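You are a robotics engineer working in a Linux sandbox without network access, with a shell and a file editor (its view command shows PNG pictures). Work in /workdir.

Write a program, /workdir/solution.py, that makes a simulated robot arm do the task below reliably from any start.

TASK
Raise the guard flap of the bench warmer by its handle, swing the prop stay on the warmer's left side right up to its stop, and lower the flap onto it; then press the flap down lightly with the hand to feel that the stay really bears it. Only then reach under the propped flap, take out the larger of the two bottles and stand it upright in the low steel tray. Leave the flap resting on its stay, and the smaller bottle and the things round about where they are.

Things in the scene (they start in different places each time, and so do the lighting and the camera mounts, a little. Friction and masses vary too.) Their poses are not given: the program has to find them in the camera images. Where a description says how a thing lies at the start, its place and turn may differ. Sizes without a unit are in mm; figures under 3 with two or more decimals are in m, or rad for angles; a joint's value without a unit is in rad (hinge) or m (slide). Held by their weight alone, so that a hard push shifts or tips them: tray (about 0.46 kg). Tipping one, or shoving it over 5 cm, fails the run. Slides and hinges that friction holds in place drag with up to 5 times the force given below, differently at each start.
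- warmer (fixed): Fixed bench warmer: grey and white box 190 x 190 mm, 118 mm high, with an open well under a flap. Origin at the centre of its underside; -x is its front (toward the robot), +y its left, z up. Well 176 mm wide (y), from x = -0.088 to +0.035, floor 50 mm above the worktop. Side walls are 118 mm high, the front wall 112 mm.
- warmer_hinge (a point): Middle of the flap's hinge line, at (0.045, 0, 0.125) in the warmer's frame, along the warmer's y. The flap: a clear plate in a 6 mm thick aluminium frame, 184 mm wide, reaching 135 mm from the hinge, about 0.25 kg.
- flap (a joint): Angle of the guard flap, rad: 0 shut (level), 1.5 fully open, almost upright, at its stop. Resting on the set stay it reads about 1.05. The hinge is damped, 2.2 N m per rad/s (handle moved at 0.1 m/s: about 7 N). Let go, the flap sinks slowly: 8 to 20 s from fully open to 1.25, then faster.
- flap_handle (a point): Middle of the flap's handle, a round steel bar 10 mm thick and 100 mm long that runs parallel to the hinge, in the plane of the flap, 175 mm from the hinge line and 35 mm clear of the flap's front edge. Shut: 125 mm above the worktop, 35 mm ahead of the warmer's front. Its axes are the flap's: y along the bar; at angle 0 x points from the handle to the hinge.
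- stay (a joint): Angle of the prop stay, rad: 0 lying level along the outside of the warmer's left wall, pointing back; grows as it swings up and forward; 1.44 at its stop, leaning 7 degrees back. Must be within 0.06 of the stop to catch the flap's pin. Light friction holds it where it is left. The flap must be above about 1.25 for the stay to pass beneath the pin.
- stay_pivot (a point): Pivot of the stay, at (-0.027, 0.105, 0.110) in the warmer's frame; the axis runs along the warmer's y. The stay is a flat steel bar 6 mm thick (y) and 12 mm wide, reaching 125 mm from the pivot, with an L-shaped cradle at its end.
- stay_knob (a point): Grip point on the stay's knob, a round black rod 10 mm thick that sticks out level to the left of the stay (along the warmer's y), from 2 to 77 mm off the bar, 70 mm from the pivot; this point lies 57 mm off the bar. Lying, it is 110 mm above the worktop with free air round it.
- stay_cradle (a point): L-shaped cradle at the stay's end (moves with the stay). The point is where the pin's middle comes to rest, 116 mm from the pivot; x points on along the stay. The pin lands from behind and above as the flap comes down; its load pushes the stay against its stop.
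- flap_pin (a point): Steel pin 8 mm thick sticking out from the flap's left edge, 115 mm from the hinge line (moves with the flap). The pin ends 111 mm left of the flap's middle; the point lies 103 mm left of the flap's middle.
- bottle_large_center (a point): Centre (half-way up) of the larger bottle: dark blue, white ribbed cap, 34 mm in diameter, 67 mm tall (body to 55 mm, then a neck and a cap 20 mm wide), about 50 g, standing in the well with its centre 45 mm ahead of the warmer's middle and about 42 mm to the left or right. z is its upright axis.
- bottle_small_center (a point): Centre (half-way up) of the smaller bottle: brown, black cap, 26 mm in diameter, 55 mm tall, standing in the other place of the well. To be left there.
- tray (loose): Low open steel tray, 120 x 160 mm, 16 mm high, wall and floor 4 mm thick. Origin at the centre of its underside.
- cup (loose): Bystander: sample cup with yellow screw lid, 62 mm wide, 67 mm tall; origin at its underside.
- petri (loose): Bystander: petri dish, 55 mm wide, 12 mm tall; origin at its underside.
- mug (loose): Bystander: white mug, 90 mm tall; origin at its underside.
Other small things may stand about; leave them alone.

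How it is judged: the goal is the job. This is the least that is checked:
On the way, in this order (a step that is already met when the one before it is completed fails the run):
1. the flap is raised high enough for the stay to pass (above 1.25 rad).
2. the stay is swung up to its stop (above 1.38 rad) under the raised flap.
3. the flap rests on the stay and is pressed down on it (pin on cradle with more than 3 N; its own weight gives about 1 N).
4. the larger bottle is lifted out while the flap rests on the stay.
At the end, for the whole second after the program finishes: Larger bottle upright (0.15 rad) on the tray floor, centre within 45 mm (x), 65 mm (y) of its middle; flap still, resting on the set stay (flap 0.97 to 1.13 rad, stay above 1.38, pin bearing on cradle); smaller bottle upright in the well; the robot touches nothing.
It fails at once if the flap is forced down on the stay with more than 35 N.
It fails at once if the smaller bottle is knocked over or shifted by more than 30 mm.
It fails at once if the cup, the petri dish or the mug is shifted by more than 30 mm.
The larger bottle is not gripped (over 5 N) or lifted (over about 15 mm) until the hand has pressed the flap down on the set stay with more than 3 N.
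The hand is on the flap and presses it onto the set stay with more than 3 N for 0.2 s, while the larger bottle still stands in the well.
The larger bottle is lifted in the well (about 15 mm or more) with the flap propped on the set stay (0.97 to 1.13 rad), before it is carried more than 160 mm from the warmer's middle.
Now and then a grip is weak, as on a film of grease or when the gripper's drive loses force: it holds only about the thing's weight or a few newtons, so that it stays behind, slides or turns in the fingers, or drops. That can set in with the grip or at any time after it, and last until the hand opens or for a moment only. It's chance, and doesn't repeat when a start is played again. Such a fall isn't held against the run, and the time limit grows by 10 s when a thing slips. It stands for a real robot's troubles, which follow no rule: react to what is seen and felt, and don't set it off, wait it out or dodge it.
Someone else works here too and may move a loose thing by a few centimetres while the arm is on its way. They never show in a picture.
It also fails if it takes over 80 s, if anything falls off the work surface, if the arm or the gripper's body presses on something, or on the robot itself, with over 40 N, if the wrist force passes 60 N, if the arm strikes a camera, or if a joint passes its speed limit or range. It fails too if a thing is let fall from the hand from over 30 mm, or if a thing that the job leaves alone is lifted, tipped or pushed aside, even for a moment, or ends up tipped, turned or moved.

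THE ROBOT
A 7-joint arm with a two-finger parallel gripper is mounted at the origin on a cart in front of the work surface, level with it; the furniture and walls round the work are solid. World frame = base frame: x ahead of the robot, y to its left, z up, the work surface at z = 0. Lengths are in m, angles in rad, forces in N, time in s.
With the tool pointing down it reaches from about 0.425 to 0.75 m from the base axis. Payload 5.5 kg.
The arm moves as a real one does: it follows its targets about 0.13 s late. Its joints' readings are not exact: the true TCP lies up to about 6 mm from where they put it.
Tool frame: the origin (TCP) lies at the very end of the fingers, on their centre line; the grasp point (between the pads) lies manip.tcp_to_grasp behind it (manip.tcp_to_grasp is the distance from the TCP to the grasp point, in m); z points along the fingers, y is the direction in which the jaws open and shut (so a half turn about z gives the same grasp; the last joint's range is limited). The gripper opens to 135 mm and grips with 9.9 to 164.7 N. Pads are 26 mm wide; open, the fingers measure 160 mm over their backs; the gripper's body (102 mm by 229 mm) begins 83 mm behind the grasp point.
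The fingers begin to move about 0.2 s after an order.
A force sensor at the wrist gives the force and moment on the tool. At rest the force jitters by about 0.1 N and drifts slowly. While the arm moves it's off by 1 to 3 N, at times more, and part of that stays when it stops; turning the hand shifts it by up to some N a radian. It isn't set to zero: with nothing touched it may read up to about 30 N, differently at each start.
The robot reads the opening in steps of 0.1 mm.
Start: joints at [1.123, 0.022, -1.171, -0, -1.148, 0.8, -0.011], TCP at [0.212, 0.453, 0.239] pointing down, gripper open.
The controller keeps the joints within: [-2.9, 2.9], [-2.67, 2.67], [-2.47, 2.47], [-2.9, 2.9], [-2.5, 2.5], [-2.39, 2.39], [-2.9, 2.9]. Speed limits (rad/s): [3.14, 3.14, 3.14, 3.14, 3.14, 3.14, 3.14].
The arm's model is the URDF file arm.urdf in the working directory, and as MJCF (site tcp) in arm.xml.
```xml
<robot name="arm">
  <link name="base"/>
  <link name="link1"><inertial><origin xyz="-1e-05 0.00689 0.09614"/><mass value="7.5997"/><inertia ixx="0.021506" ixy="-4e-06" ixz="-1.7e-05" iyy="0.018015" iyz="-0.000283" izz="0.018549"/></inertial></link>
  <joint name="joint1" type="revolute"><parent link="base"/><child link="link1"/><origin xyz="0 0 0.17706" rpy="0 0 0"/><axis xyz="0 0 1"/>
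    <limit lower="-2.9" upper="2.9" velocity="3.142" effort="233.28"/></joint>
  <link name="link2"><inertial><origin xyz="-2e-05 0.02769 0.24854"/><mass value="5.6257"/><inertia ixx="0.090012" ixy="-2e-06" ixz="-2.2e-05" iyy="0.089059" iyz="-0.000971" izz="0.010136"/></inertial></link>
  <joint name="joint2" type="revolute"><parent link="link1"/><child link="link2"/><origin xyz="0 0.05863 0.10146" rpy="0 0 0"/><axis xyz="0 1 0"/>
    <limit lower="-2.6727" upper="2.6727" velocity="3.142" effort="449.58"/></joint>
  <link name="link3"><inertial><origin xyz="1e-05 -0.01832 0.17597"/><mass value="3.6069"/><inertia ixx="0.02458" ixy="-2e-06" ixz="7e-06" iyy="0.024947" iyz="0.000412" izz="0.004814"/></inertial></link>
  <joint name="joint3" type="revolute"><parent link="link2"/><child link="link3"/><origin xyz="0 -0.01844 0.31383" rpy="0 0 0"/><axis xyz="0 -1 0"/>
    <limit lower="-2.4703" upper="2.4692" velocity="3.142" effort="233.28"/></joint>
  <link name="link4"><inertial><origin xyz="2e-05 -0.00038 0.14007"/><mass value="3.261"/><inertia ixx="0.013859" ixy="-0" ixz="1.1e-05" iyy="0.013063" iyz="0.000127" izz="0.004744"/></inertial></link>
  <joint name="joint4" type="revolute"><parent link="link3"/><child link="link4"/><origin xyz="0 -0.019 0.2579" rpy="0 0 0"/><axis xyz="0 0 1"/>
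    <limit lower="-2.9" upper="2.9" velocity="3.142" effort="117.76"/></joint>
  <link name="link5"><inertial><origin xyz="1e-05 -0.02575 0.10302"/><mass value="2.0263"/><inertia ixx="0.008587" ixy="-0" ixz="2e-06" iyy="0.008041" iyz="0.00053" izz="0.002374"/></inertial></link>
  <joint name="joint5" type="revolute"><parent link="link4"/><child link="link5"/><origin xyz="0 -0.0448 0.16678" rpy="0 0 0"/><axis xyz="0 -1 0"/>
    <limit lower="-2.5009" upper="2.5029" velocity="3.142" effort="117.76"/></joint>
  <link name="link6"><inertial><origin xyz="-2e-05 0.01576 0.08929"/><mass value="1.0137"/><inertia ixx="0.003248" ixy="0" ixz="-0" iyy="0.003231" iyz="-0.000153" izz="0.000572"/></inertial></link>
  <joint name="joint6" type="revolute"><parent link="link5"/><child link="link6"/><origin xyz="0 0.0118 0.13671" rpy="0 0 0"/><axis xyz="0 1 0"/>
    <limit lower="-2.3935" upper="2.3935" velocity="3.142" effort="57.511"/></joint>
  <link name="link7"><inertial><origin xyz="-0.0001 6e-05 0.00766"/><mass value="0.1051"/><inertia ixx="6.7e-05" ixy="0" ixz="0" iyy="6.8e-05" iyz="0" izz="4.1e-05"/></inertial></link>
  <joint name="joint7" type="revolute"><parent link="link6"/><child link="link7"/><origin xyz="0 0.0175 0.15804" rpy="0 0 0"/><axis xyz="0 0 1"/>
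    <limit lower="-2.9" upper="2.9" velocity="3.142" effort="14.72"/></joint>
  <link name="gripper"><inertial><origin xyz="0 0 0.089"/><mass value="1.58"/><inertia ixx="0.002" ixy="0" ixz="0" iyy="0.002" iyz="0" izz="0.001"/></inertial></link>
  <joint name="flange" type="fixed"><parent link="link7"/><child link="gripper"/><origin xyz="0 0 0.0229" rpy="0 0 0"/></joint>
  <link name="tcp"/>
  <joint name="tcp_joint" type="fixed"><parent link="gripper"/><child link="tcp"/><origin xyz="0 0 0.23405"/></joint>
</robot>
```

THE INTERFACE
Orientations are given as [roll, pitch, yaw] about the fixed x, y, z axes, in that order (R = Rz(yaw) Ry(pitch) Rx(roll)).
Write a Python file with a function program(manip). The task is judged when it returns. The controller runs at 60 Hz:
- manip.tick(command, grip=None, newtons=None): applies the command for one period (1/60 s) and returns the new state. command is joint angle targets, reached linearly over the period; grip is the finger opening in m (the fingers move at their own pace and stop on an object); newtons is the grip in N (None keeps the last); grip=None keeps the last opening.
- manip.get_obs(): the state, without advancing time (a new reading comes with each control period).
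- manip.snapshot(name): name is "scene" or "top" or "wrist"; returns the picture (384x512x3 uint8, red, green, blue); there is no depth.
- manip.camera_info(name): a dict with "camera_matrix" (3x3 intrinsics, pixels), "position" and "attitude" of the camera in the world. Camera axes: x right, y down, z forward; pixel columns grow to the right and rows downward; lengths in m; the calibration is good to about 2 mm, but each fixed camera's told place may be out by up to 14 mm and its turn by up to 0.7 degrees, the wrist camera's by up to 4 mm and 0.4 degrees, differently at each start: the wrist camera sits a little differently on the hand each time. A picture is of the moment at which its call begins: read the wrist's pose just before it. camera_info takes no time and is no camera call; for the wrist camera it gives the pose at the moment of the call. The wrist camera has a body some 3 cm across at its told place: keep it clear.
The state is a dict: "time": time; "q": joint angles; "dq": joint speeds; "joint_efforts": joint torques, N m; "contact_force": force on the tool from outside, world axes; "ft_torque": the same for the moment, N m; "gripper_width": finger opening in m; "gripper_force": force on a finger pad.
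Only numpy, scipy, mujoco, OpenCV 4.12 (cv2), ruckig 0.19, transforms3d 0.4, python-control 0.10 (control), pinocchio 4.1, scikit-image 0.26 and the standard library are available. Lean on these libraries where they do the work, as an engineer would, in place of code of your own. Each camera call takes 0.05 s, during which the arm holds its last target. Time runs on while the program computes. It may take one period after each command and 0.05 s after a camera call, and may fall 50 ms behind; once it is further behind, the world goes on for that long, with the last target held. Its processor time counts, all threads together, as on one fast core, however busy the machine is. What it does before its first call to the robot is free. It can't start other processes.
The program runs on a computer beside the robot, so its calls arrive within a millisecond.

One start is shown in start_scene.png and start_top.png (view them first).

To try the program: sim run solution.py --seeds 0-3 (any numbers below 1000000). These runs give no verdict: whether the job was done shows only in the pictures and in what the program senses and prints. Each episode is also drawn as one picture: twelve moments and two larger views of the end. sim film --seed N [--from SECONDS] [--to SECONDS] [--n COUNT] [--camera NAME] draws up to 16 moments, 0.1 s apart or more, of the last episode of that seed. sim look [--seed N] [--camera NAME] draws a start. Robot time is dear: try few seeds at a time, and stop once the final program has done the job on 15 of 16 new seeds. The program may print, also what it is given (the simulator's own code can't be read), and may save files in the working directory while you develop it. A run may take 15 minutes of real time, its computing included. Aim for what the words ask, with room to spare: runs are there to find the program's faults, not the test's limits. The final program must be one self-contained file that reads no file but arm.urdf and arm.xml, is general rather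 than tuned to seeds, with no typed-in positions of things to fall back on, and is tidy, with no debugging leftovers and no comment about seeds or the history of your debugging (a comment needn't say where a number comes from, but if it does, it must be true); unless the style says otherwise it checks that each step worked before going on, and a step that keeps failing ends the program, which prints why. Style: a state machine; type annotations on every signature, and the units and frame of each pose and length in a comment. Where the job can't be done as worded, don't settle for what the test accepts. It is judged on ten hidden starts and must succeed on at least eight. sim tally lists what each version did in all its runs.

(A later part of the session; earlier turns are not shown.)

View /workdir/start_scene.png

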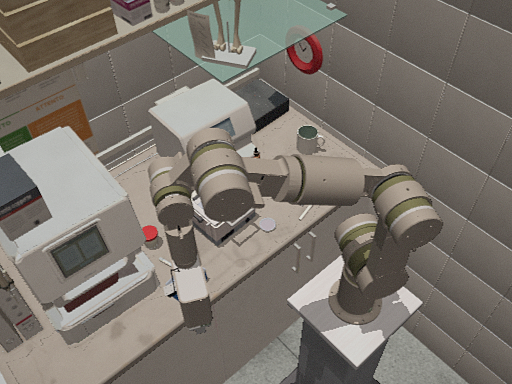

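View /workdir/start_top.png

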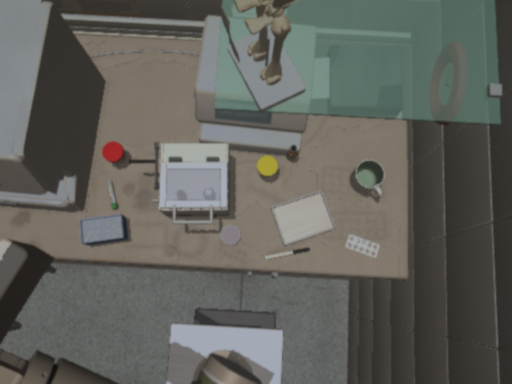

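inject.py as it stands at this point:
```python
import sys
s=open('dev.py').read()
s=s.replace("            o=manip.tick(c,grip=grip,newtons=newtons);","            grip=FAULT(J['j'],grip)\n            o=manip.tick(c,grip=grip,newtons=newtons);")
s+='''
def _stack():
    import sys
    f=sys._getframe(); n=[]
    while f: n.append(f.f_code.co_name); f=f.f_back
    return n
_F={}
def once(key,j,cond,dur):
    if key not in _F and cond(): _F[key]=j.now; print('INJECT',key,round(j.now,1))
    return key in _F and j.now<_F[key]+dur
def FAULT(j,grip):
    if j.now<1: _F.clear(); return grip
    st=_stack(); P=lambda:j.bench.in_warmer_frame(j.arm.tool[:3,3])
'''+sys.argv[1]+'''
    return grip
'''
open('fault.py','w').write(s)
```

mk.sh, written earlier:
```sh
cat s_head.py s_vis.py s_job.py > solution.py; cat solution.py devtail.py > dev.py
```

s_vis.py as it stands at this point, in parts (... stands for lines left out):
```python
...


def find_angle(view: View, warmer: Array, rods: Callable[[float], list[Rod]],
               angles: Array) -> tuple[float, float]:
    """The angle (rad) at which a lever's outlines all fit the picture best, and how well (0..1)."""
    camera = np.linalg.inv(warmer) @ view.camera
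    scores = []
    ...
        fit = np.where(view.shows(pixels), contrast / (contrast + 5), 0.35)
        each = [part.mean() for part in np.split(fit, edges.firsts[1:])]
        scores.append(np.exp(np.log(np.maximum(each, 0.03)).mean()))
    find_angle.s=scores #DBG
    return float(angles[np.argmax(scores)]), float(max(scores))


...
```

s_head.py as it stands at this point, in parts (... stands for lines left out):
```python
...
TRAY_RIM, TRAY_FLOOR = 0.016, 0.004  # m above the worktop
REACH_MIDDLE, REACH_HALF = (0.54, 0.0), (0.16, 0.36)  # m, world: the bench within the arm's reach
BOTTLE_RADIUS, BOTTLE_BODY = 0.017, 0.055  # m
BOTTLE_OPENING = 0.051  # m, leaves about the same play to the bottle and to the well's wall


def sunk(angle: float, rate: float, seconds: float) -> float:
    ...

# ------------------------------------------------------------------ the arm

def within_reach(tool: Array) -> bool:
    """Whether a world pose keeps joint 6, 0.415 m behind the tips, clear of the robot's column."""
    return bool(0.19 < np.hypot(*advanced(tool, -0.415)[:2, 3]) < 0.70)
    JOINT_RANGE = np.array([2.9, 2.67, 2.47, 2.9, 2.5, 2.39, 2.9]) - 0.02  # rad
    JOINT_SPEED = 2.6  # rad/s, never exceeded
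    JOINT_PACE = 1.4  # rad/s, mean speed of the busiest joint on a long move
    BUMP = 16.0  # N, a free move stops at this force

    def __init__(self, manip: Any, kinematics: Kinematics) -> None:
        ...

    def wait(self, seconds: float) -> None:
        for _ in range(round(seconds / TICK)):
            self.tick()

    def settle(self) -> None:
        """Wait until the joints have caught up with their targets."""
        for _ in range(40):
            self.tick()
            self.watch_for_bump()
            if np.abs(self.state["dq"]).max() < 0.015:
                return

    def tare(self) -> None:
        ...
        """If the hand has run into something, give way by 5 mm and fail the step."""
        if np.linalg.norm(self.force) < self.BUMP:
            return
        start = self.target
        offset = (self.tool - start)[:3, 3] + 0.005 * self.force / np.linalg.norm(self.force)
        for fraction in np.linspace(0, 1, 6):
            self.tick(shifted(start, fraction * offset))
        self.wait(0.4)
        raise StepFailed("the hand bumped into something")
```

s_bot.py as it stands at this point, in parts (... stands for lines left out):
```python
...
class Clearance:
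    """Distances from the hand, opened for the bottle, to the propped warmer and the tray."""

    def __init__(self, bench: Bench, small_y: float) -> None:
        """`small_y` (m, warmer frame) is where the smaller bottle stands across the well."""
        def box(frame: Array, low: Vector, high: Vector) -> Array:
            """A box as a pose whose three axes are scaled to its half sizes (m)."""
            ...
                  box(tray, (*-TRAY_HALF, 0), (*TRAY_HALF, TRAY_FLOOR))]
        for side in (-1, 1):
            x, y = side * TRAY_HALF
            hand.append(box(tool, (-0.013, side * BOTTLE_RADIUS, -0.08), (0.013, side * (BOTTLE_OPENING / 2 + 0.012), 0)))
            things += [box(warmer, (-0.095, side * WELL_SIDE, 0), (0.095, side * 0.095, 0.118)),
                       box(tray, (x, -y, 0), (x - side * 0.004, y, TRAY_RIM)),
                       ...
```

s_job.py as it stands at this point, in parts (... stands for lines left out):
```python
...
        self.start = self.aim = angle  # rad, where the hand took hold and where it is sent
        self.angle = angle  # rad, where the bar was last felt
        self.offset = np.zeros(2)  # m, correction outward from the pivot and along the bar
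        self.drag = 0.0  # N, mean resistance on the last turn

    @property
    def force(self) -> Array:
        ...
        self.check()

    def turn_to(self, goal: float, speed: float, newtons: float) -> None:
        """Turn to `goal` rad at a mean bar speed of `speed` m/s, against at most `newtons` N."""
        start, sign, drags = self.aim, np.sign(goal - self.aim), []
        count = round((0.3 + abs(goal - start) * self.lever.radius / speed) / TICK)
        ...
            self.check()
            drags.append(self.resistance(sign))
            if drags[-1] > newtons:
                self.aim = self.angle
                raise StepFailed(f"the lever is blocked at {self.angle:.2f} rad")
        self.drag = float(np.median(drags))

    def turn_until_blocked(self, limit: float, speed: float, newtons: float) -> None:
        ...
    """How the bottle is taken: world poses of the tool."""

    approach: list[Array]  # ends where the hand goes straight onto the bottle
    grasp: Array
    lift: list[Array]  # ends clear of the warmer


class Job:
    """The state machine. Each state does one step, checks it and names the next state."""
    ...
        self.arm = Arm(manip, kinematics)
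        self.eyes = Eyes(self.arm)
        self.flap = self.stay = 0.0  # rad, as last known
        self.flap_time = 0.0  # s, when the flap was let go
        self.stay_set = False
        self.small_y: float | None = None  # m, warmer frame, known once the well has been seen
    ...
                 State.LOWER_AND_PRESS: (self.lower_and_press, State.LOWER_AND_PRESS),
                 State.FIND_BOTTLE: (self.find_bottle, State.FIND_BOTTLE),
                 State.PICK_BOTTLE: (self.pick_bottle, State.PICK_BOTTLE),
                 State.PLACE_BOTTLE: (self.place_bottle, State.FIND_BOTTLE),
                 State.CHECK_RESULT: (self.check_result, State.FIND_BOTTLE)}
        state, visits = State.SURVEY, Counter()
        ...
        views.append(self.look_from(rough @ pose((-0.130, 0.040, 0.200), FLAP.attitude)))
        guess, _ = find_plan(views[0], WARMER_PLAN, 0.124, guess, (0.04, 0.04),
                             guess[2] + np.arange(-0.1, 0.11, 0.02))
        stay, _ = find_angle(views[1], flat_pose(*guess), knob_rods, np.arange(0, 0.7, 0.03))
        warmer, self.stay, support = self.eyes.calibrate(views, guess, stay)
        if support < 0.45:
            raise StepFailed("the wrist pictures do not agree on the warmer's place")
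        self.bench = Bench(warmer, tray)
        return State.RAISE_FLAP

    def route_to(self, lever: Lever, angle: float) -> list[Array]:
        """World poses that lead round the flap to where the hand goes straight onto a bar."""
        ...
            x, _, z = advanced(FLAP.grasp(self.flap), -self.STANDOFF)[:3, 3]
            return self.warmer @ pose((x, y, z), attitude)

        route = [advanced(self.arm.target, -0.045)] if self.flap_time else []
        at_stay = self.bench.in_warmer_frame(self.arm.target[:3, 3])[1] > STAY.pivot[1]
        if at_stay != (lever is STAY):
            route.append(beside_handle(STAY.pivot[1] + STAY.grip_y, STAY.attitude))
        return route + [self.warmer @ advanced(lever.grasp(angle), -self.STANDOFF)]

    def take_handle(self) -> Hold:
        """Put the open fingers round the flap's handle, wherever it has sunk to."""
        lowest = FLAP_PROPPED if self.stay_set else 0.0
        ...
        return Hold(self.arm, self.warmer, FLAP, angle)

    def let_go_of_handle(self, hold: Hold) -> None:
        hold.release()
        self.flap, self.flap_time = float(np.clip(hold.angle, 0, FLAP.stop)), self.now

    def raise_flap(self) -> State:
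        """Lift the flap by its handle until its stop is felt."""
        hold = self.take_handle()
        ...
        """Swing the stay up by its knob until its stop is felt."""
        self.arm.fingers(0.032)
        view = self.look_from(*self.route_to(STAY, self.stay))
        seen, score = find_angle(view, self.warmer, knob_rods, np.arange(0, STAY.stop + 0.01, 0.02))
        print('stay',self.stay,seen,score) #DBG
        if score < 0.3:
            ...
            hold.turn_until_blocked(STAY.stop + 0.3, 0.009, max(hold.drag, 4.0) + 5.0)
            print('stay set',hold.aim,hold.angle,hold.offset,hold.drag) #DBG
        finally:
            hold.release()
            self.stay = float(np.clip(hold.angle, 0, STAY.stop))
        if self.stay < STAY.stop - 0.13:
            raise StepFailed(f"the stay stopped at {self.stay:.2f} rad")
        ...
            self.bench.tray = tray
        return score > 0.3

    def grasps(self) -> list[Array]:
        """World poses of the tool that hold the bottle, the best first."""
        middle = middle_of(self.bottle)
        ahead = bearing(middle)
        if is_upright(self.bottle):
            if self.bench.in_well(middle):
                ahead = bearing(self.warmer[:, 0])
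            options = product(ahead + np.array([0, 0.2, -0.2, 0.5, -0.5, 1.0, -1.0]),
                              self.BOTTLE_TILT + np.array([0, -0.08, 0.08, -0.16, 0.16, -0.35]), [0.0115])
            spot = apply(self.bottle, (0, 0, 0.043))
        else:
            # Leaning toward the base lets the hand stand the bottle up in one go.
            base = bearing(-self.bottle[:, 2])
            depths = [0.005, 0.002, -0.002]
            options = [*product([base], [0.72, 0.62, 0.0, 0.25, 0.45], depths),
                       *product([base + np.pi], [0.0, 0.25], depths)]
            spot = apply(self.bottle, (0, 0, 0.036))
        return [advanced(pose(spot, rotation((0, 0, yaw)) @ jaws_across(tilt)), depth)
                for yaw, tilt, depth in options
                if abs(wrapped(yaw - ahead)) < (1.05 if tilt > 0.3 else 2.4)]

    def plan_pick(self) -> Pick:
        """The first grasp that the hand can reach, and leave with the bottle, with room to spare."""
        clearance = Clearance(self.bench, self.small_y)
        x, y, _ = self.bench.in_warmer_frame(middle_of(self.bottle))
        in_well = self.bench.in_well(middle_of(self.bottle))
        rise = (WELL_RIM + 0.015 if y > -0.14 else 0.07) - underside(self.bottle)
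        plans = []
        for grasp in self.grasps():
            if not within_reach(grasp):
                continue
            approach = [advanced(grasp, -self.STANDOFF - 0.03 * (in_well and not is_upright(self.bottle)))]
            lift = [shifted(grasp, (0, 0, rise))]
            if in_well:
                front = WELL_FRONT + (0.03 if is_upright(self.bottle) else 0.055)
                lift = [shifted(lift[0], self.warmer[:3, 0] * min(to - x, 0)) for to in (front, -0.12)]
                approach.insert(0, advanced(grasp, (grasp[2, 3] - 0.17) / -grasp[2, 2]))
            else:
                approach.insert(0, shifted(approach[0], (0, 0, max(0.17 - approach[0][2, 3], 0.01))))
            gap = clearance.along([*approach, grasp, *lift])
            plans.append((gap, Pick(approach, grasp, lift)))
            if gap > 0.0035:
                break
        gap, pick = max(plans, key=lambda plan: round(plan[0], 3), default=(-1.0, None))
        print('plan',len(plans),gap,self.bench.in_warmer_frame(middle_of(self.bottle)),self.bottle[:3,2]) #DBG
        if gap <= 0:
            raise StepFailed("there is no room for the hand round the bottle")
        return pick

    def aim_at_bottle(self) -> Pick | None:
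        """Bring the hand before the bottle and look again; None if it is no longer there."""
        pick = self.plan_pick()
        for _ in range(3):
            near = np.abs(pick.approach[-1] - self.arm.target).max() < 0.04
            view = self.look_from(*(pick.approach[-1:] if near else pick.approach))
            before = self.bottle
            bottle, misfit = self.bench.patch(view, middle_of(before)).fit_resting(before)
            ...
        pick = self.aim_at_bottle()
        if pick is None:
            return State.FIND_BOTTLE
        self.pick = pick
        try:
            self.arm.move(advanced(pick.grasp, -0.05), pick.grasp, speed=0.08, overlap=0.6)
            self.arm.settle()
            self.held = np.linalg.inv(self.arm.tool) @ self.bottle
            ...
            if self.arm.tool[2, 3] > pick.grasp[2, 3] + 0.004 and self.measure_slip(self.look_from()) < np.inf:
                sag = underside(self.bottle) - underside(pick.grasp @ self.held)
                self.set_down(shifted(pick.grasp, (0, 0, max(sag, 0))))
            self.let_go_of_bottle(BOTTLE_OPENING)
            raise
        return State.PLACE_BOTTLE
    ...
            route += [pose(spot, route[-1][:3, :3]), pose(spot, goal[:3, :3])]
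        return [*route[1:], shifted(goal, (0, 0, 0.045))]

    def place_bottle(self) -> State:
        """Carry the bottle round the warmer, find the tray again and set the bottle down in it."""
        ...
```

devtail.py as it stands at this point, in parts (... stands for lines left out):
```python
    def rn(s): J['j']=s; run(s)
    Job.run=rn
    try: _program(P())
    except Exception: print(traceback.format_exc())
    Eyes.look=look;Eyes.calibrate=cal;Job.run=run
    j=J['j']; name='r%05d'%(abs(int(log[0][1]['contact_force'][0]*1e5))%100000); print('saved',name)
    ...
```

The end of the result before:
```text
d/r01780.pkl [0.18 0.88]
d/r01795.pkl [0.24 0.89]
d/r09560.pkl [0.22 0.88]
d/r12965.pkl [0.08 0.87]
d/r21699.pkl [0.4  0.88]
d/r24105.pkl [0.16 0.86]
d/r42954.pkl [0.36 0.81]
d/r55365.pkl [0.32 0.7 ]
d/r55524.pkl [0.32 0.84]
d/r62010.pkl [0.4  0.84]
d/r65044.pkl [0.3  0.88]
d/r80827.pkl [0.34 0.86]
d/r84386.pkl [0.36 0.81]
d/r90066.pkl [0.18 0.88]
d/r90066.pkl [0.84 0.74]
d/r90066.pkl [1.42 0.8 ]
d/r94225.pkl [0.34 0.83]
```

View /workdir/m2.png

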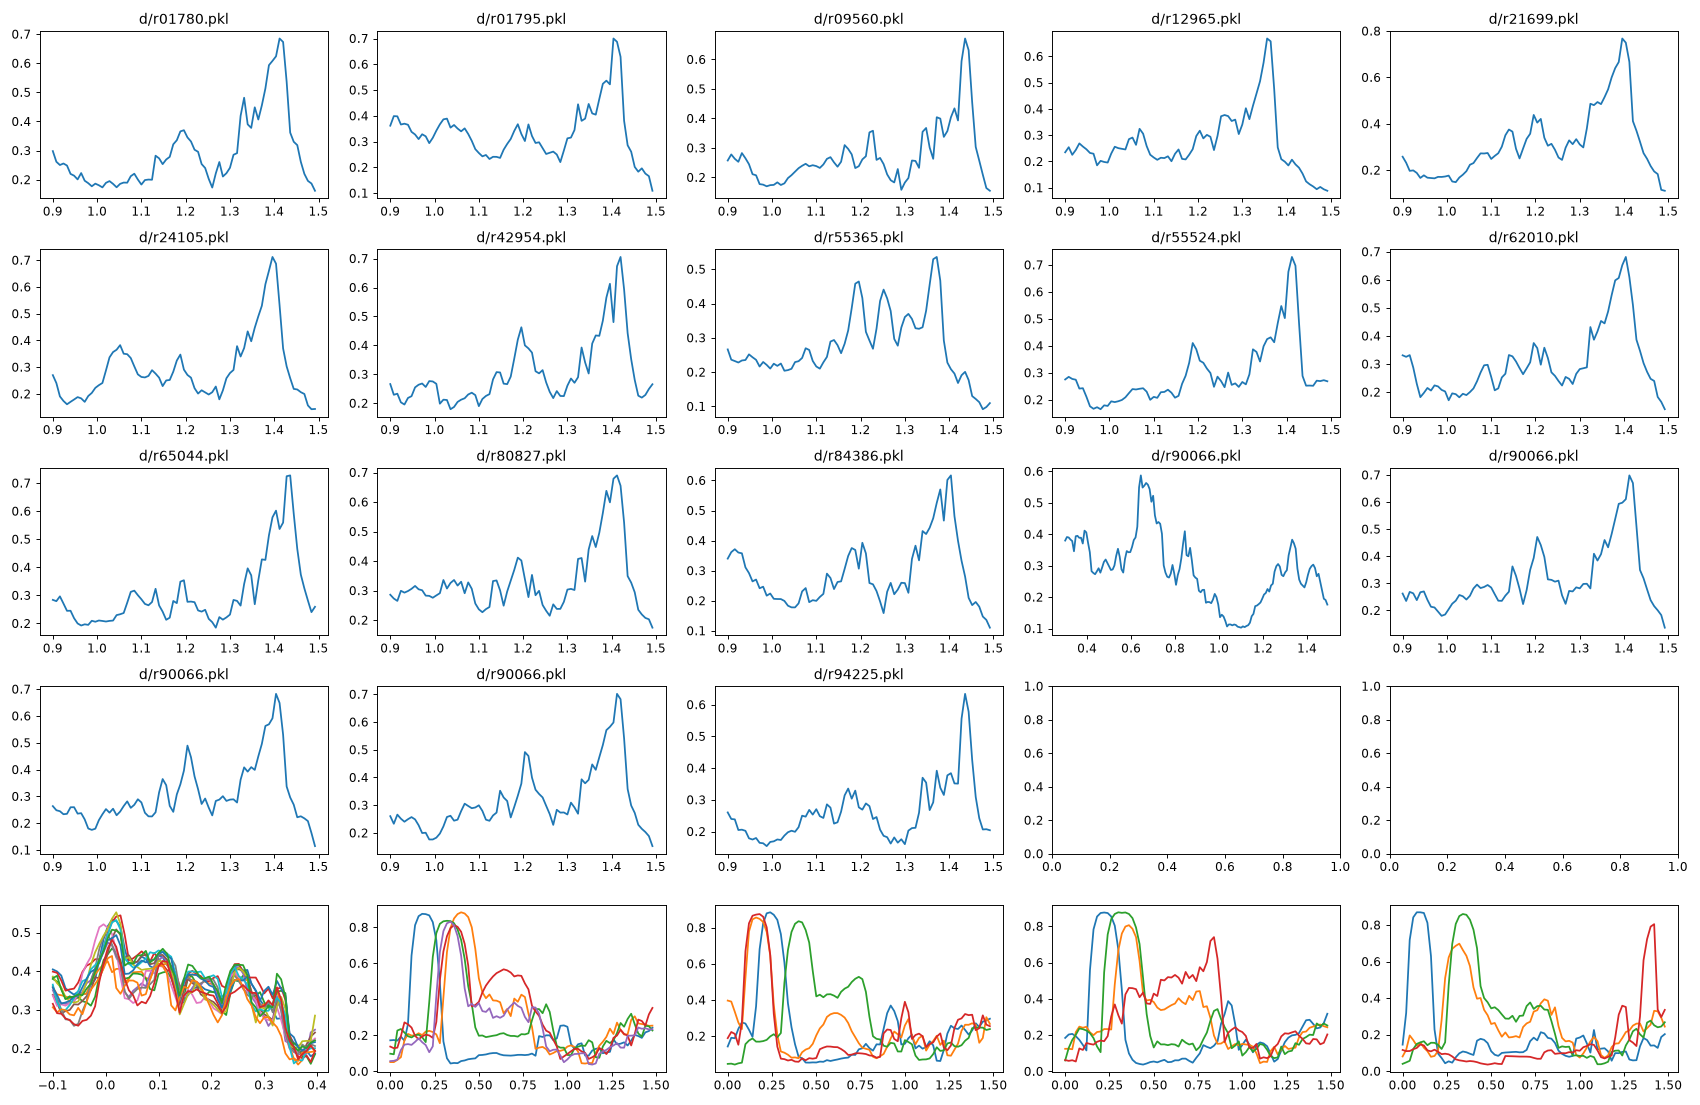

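```bash
cd /workdir; python - <<'E'
def sub(s,a,b):
    assert a in s,a
    return s.replace(a,b)
s=open('s_vis.py').read()
s=sub(s,'''               angles: Array) -> tuple[float, float]:
    """The angle (rad) at which a lever's outlines all fit the picture best, and how well (0..1)."""''','''               angles: Array, expected: float) -> tuple[float, float]:
    """The angle (rad) at which a lever's outlines all fit the picture best, and how well (0..1).

    Between fits that are about as good, it takes the one nearer the `expected` angle.
    """''')
s=sub(s,'''    find_angle.s=scores #DBG
    return float(angles[np.argmax(scores)]), float(max(scores))''','''    best = np.argmax(scores * (2 + np.exp(-0.5 * ((angles - expected) / 0.12) ** 2)))
    return float(angles[best]), float(scores[best])''')
open('s_vis.py','w').write(s)

s=open('s_head.py').read()
a=s.index("        start = self.target\n        offset = (self.tool");b=s.index("        self.wait(0.4)")
s=s[:a]+'''        away = shifted(self.tool, 0.005 * self.force / np.linalg.norm(self.force))
        for _ in range(4):
            self.tick(away)
'''+s[b:]
s=sub(s,"BUMP = 16.0","BUMP = 14.0")
s=sub(s,"BOTTLE_OPENING = 0.051  # m, leaves about the same play to the bottle and to the well's wall","BOTTLE_OPENING = 0.051  # m, leaves about the same play to the bottle and to the well's wall\nTIGHT_OPENING = 0.042  # m, for a bottle that is close to a wall")
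s=sub(s,'''def within_reach''','''def within_reach''')
open('s_head.py','w').write(s)

s=open('s_bot.py').read()
s=sub(s,'''small_y: float) -> None:
        """`small_y` (m, warmer frame) is where the smaller bottle stands across the well."""''','''small_y: float, opening: float) -> None:
        """The smaller bottle stands at `small_y` (m, warmer frame); the jaws are `opening` m apart."""''')
s=sub(s,"side * (BOTTLE_OPENING / 2 + 0.012), 0)))","side * (opening / 2 + 0.012), 0)))")
open('s_bot.py','w').write(s)

s=open('s_job.py').read()
s=sub(s,"        self.drag = 0.0  # N, mean resistance on the last turn\n","        self.drag = 0.0  # N, typical resistance on the last turn\n        self.caught = False  # whether the fingers have closed on the bar\n")
s=sub(s,'''            self.tick()
        self.check()

    def turn_to''','''            self.tick()
        self.check()
        self.caught = True

    def turn_to''')
s=sub(s,"m/s, against at most `newtons` N.","m/s, or until `newtons` N resist.")
s=sub(s,'''                self.aim = self.angle
                raise StepFailed(f"the lever is blocked at {self.angle:.2f} rad")
''','''                self.aim -= sign * abs(self.aim - self.angle) / 2
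                break
''')
s=sub(s,"np.arange(0, 0.7, 0.03))","np.arange(0, 0.7, 0.03), 0.0)")
s=sub(s,"np.arange(0, STAY.stop + 0.01, 0.02))","np.arange(0, STAY.stop + 0.01, 0.02), self.stay)")
a=s.index("    def take_handle");b=s.index("    def raise_flap")
s=s[:a]+'''    def locate_handle(self) -> float:
        """Go before the sinking flap's handle, look at it and foresee its angle (rad) on arrival."""
        lowest = FLAP_PROPPED if self.stay_set else 0.0
        expected = max(sunk(self.flap, SINK_RATE, self.now + 1.5 - self.flap_time), lowest)
        self.arm.fingers(0.06)
        view = self.look_from(*self.route_to(FLAP, expected))
        angles = np.arange(max(expected - 0.5, 0), min(expected + 0.4, FLAP.stop), 0.008)
        seen, score = find_angle(view, self.warmer, handle_rods, angles, expected)
        print('flap',self.flap,expected,seen,score) #DBG
        if score < 0.3:
            raise StepFailed("the flap's handle is not in the picture")
        return max(sunk(seen, SINK_RATE, 1.3), min(seen, lowest))

    def take_handle(self) -> Hold:
        """Put the open fingers round the flap's handle."""
        angle = self.locate_handle() if self.flap_time else 0.0
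        grasp = self.warmer @ FLAP.grasp(angle)
        self.arm.fingers(0.06 if angle > 0.35 else 0.034)  # when low, the plate's edge is near
        self.arm.move(advanced(grasp, -0.045), grasp, speed=0.12, overlap=0.6)
        self.arm.settle()
        return Hold(self.arm, self.warmer, FLAP, angle)

    def let_go_of_handle(self, hold: Hold) -> None:
        hold.release()
        if hold.caught:
            self.flap, self.flap_time = float(np.clip(hold.angle, 0, FLAP.stop)), self.now

'''+s[b:]
s=sub(s,'''        self.bench = Bench(warmer, tray)
''','''        self.bench = Bench(warmer, tray)
        self.arm.fingers(0.034)
''')
s=sub(s,"        route = [advanced(self.arm.target, -0.045)] if self.flap_time else []","        route = [advanced(self.arm.target, -0.045)]")
s=sub(s,'''        angle = self.locate_handle() if self.flap_time else 0.0
''','''        angle = self.locate_handle() if self.flap_time else 0.0
        if not self.flap_time:
            self.arm.move(self.warmer @ advanced(FLAP.grasp(0), -self.STANDOFF))
''')
s=sub(s,'''        angle = self.locate_handle() if self.flap_time else 0.0
        if not self.flap_time:
            self.arm.move(self.warmer @ advanced(FLAP.grasp(0), -self.STANDOFF))
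''','''        angle = self.locate_handle() if self.flap_time else 0.0
''')
s=sub(s,"self.flap_time = 0.0  # s, when the flap was let go","self.flap_time = 0.0  # s, when the flap was last let go; 0 while it is still shut")
s=sub(s,'''        finally:
            hold.release()
            self.stay = float''','''        finally:
            hold.release()
            self.stay = float''')
# bottle
s=sub(s,"    grasp: Array\n","    grasp: Array\n").replace("    lift: list[Array]  # ends clear of the warmer\n","    lift: list[Array]  # ends clear of the warmer\n    opening: float  # m, of the fingers on the way in and out\n")
a=s.index("    def grasps(self)");b=s.index("    def aim_at_bottle")
s=s[:a]+'''    def grasps(self) -> list[Array]:
        """Reachable world poses of the tool that hold the bottle, the best first."""
        middle = middle_of(self.bottle)
        ahead = bearing(self.warmer[:, 0] if self.bench.in_well(middle) else middle)
        # Options: the hand's yaw and tilt (rad), the spot on the bottle's axis (m from its
        # base) and how far the finger tips go past that spot (m).
        if is_upright(self.bottle):
            options = list(product(ahead + np.array([0, 0.2, -0.2, 0.5, -0.5, 1.0, -1.0]),
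                                   self.BOTTLE_TILT + np.array([0, -0.08, 0.08, -0.16, 0.16, -0.35]),
                                   [0.043], [0.0115]))
        else:
            # Leaning toward its base lets the hand stand the bottle up in one go.
            base = bearing(-self.bottle[:, 2])
            spots = [0.036, 0.045, 0.020], [0.005, 0.001, -0.002]
            options = [*product([base], [0.72, 0.62, 0.0, 0.25, 0.45], *spots),
                       *product([base + np.pi], [0.0, 0.25], *spots)]
        grasps = [advanced(pose(apply(self.bottle, (0, 0, spot)), rotation((0, 0, yaw)) @ jaws_across(tilt)), depth)
                  for yaw, tilt, spot, depth in options
                  if abs(wrapped(yaw - ahead)) < (1.05 if tilt > 0.3 else 2.4)]
        return [grasp for grasp in grasps if within_reach(grasp)]

    def pick_with(self, grasp: Array, opening: float) -> Pick:
        """The way to a grasp (world pose) and away from it with the bottle."""
        x, y, _ = self.bench.in_warmer_frame(middle_of(self.bottle))
        near = advanced(grasp, -self.STANDOFF)
        raised = shifted(grasp, (0, 0, (WELL_RIM + 0.015 if y > -0.14 else 0.07) - underside(self.bottle)))
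        if not self.bench.in_well(middle_of(self.bottle)):
            return Pick([shifted(near, (0, 0, 0.17 - near[2, 3])), near], grasp, [raised], opening)
        above = advanced(grasp, (0.17 - grasp[2, 3]) / grasp[2, 2])
        # It rises close behind the front wall, away from the flap, and then crosses the wall.
        stops = (WELL_FRONT + (0.03 if is_upright(self.bottle) else 0.055), -0.12)
        lift = [shifted(raised, self.warmer[:3, 0] * min(stop - x, 0)) for stop in stops]
        return Pick([above, near], grasp, lift, opening)

    def plan_pick(self) -> Pick | None:
        """The first pick with room to spare, or else the roomiest; None if the hand cannot get in."""
        best, widest = None, 0.0
        for opening in (BOTTLE_OPENING, TIGHT_OPENING):
            clearance = Clearance(self.bench, self.small_y, opening)
            for grasp in self.grasps():
                if clearance.at(grasp) <= widest:
                    continue
                pick = self.pick_with(grasp, opening)
                gap = clearance.along([*pick.approach, grasp, *pick.lift])
                if gap > 0.0035:
                    print('plan',gap,opening,self.bench.in_warmer_frame(middle_of(self.bottle)),self.bottle[:3,2],grasp[:3,2]) #DBG
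                    return pick
                if gap > widest + 0.0005:
                    best, widest = pick, gap
        print('plan tight',widest,self.bench.in_warmer_frame(middle_of(self.bottle)),self.bottle[:3,2]) #DBG
        if best is None:
            print(f"{self.now:.1f} s: there is no room for the hand round the bottle.")
        return best

'''+s[b:]
s=sub(s,'''; None if it is no longer there."""
        pick = self.plan_pick()
        for _ in range(3):
''','''; None if it cannot be taken there."""
        pick = self.plan_pick()
        for _ in range(3):
            if pick is None:
                break
''')
s=sub(s,'''        self.pick = pick
''','''        self.pick = pick
        self.arm.fingers(pick.opening)
''')
s=sub(s,"self.let_go_of_bottle(BOTTLE_OPENING)","self.let_go_of_bottle(pick.opening)")
open('s_job.py','w').write(s)
s=open('devtail.py').read()
s=s.replace("except Exception: print(traceback.format_exc())","except BaseException: print(traceback.format_exc()[-600:])")
open('devtail.py','w').write(s)
E
sh mk.sh; python inject.py "
    if once('drop',j,lambda:'place_bottle' in st and P()[1]<-.19,.6): return .06"; sim run fault.py --seeds 13-15 | grep -v "drawn" | cut -c1-200
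```

```text
seed 13: ran (53.51 s, 0.74 s of it while the program computed)
  peaks (forces smoothed over 0.04 s; joint_speed as a share of its limit): {'wrist_N': 23.71, 'joint_speed': 0.56}; upsets: ['tray was moved 32 mm at 37.8 s']
  printed:
    cal [ 0.5773  0.1645 -0.08  ] 0.12 -> [0.5757 0.1656] -0.0802 [0.205 0.813] [ 0.0012 -0.0016  0.002 ] [-0.      0.0002 -0.0001  0.0016  0.0006 -0.0006  0.0006]
    raised 1.5200000000000042 1.5076579970336044 [ 0.0035 -0.0001]
    stay 0.2052983216656453 0.22 0.8741744984484828
    stay set 1.4564285714285734 1.3861015414035915 [-0.0001 -0.0031] 2.629499754306964
    flap 1.5 1.3959908220662411 1.4319908220662416 0.6561005272925888
    pressed 1.0465667064037942 1.0537094205137763 [-0.0004  0.0002] 4.767629751749168
       blob [(1, 0.97)]
       blob [(1, 0.08)]
    plan 0.01272177096188722 0.051 [-0.0423 -0.0373  0.0775] [0. 0. 1.] [ 0.5873 -0.0472 -0.808 ]
    aim 0.04144299030303955
    plan 0.012723196881681173 0.051 [-0.0421 -0.0378  0.0775] [0. 0. 1.] [ 0.5873 -0.0472 -0.808 ]
    slip 0.03882479667663574 0.010222196578979492 [-0.0005  0.      0.002 ] [ 0.0133  0.     -0.0095]
    slip 0.04313242435455322 0.02624964714050293 [ 0.0009 -0.     -0.0009] [ 0.014  0.    -0.01 ]
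    INJECT drop 37.9
    40.2 s: PLACE_BOTTLE failed: the bottle was lost on the way.
       blob [(1, 0.11), (0, 0.35), (0, 0.52)]
    tray [ 0.5318 -0.2154 -0.32  ] [ 0.4984 -0.2464 -0.32  ] 0.7808201313018799
    plan 0.011154693377968665 0.051 [-0.0697 -0.2787  0.0275] [0. 0. 1.] [ 0.5753 -0.1268 -0.808 ]
    aim 0.03583186864852905
    plan 0.01115729204289345 0.051 [-0.0709 -0.2784  0.0275] [0. 0. 1.] [ 0.5754 -0.1267 -0.808 ]
    slip 0.07804739475250244 0.017572522163391113 [ 0.0021 -0.     -0.0044] [ 0.0502  0.     -0.0341]
    slip 0.06860053539276123 0.020003080368041992 [ 0.0014  0.     -0.0041] [ 0.0627 -0.     -0.0419]
    slip 0.0875929594039917 0.04808849096298218 [ 0.0008  0.     -0.0002] [ 0.0271  0.     -0.0189]
    tray [ 0.4984 -0.2464 -0.32  ] [ 0.4845 -0.2502 -0.32  ] 0.6073044538497925
    tray [ 0.4845 -0.2502 -0.32  ] [ 0.4965 -0.2521 -0.32  ] 0.6048295497894287
       blob [(1, 0.11), (0, 0.37), (0, 0.27)]
    final [-0.0119 -0.0016  0.004 ]
    52.1 s: the flap is propped and the bottle stands in the tray.
    saved r10091
seed 14: ran (57.28 s, 0.74 s of it while the program computed)
  peaks (forces smoothed over 0.04 s; joint_speed as a share of its limit): {'wrist_N': 22.72, 'joint_speed': 0.59}
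  printed:
    cal [0.5774 0.1275 0.14  ] 0.57 -> [0.5748 0.1285] 0.1348 [0.308 0.852] [ 0.0025 -0.0007  0.0002] [-0.     -0.0004  0.0004  0.0012  0.     -0.0001  0.0004]
    raised 1.5066666666666697 1.5034204618402134 [ 0.0014 -0.0005]
    stay 0.3077592187472364 0.32 0.6910726306762369
    stay set 1.4842857142857173 1.38940703469732 [ 0.0003 -0.0036] 4.1614040953744516
    flap 1.5 1.3945932935347356 1.366593293534736 0.541249479398877
    pressed 1.0453227009965025 1.0506955499089574 [-0.0003  0.0002] 6.149627820325195
       blob [(1, 0.66)]
       blob [(1, 0.26)]
    plan 0.007339929823218173 0.051 [-0.0446  0.0432  0.0775] [0. 0. 1.] [ 0.5838  0.0792 -0.808 ]
    aim 0.09445559978485107
    plan 0.008750653725981515 0.051 [-0.0435  0.0417  0.0775] [0. 0. 1.] [ 0.5838  0.0792 -0.808 ]
    slip 0.10277718305587769 0.06254303455352783 [-0.0141  0.      0.017 ] [ 0.0931  0.     -0.0602]
    slip 0.2186042070388794 0.20348811149597168 [-0.0011 -0.      0.0003] [ 0.0096 -0.     -0.0069]
    INJECT drop 37.4
    slip 9465.541015625 1.0 [-0.2111 -0.      0.1666] [ 0.9381  0.     -0.1284]
    39.5 s: PLACE_BOTTLE failed: the bottle was lost on the way.
       blob [(1, 0.66), (0, 0.19), (0, 0.34)]
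    tray [ 0.4885 -0.2271  0.16  ] [ 0.4843 -0.2437  0.11  ] 0.7916861176490784
    plan 0.004668970618666446 0.051 [-0.1907 -0.2056  0.017 ] [-0.9481 -0.3179  0.    ] [ 0.6252  0.2096 -0.7518]
    aim 0.13222360610961914
    plan 0.004668970618666482 0.051 [-0.1867 -0.2035  0.017 ] [-0.9583 -0.2857  0.    ] [ 0.6319  0.1884 -0.7518]
    slip 0.08414053916931152 0.0624043345451355 [ 0.0032  0.     -0.0074] [ 0.0047 -0.      0.0055]
    slip 0.18777358531951904 0.11165821552276611 [ 0.0042  0.     -0.0046] [-0.0047  0.     -0.0053]
    slip 0.15903234481811523 0.08472752571105957 [ 0.001   0.     -0.0019] [ 0.017 -0.     0.02 ]
    tray [ 0.4843 -0.2437  0.11  ] [ 0.4853 -0.2496  0.16  ] 0.273104190826416
    The tray is hard to see from here; keeping to its place in the top picture.
    tray [ 0.4843 -0.2437  0.11  ] [ 0.4863 -0.2433  0.16  ] 0.40275347232818604
       blob [(1, 0.2), (0, 0.64), (0, 0.63)]
    final [-0.0021  0.001   0.004 ]
    55.8 s: the flap is propped and the bottle stands in the tray.
    saved r59605
seed 15: ran (67.37 s, 0.7 s of it while the program computed)
  peaks (forces smoothed over 0.04 s; joint_speed as a share of its limit): {'wrist_N': 21.69, 'joint_speed': 0.55}
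  printed:
    cal [ 0.5824  0.129  -0.08  ] 0.39 -> [0.5799 0.1341] -0.076 [0.136 0.791] [-0.0001  0.003   0.002 ] [-0.     -0.0001 -0.0006  0.0004 -0.0008  0.0006  0.0002]
    raised 1.5190476190476232 1.5012595630580798 [ 0.0044 -0.0002]
    stay 0.13583027786307783 0.16 0.8573506538467169
    stay set 1.4992857142857179 1.3737586599225948 [ 0.0026 -0.0031] 5.035517793146225
    flap 1.5 1.3878053256408382 1.3918053256408387 0.6688183084345757
    pressed 1.040548849413208 1.0498103768418796 [-0.0006  0.0004] 4.761235426450193
       blob [(1, 0.68)]
       blob [(1, 0.17)]
    plan 0.010432897111680467 0.051 [-0.0451 -0.0376  0.0775] [0. 0. 1.] [ 0.5874 -0.0448 -0.808 ]
    aim 0.04737049341201782
    plan 0.010306343183714116 0.051 [-0.0453 -0.0377  0.0775] [0. 0. 1.] [ 0.5874 -0.0448 -0.808 ]
    slip 0.04432123899459839 0.011774957180023193 [-0.      0.      0.0022] [ 0.003   0.     -0.0022]
    slip 0.04960465431213379 0.032587528228759766 [ 0.0005 -0.     -0.0001] [ 0.0127 -0.     -0.0091]
    INJECT drop 38.0
    slip 8023.9794921875 1.0 [-0.5882 -0.      0.9076] [1.4556 0.     0.3121]
    40.2 s: PLACE_BOTTLE failed: the bottle was lost on the way.
       blob [(1, 0.49), (0, 0.15), (0, 0.24)]
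    tray [ 0.507 -0.207  0.   ] [ 0.5084 -0.2191 -0.05  ] 0.8258618116378784
    plan 0.012000000000000077 0.051 [-0.092  -0.2244  0.017 ] [-0.3449  0.9387  0.    ] [ 0. -0. -1.]
    aim 0.18574827909469604
    plan 0.012000000000000026 0.051 [-0.0926 -0.2257  0.017 ] [-0.3395  0.9406  0.    ] [ 0. -0. -1.]
    slip 0.1191854476928711 0.09156715869903564 [-0.0052  0.      0.0091] [-0.0017  0.      0.0589]
    slip 0.1268991231918335 0.09683310985565186 [-0.0054  0.      0.0096] [-0.0015 -0.      0.0541]
    slip 0.12942910194396973 0.09626829624176025 [-0.0055  0.      0.0084] [-0.003  -0.      0.0776]
    tray [ 0.5084 -0.2191 -0.05  ] [ 0.5081 -0.2251 -0.05  ] 0.504583477973938
       blob [(1, 0.71), (0, 0.34), (0, 0.41)]
    tray [ 0.5081 -0.2251 -0.05  ] [ 0.5084 -0.2191 -0.05  ] 0.8181476593017578
    plan 0.004668970618666382 0.051 [-0.0423 -0.3655  0.021 ] [-0.8974  0.4412  0.    ] [ 0.5918 -0.2909 -0.7518]
    aim 0.19151270389556885
    plan 0.004668970618666385 0.051 [-0.0429 -0.3645  0.021 ] [-0.8968  0.4424  0.    ] [ 0.5913 -0.2917 -0.7518]
    slip 0.10191988945007324 0.0847175121307373 [-0.0032  0.      0.0026] [0.0256 0.     0.0304]
    slip 0.10734665393829346 0.088448166847229 [-0.0041  0.      0.004 ] [0.0277 0.     0.033 ]
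    slip 0.10965538024902344 0.076873779296875 [-0.0024 -0.      0.007 ] [-0.002  -0.     -0.0023]
    tray [ 0.5084 -0.2191 -0.05  ] [ 0.5104 -0.2251  0.    ] 0.2693697214126587
    The tray is hard to see from here; keeping to its place in the top picture.
    tray [ 0.5084 -0.2191 -0.05  ] [ 0.5124 -0.2251  0.    ] 0.4439995586872101
       blob [(1, 0.42), (0, 0.77), (0, 0.9)]
    final [-0.0045  0.0062  0.004 ]
    65.9 s: the flap is propped and the bottle stands in the tray.
    saved r22221
3 run
```

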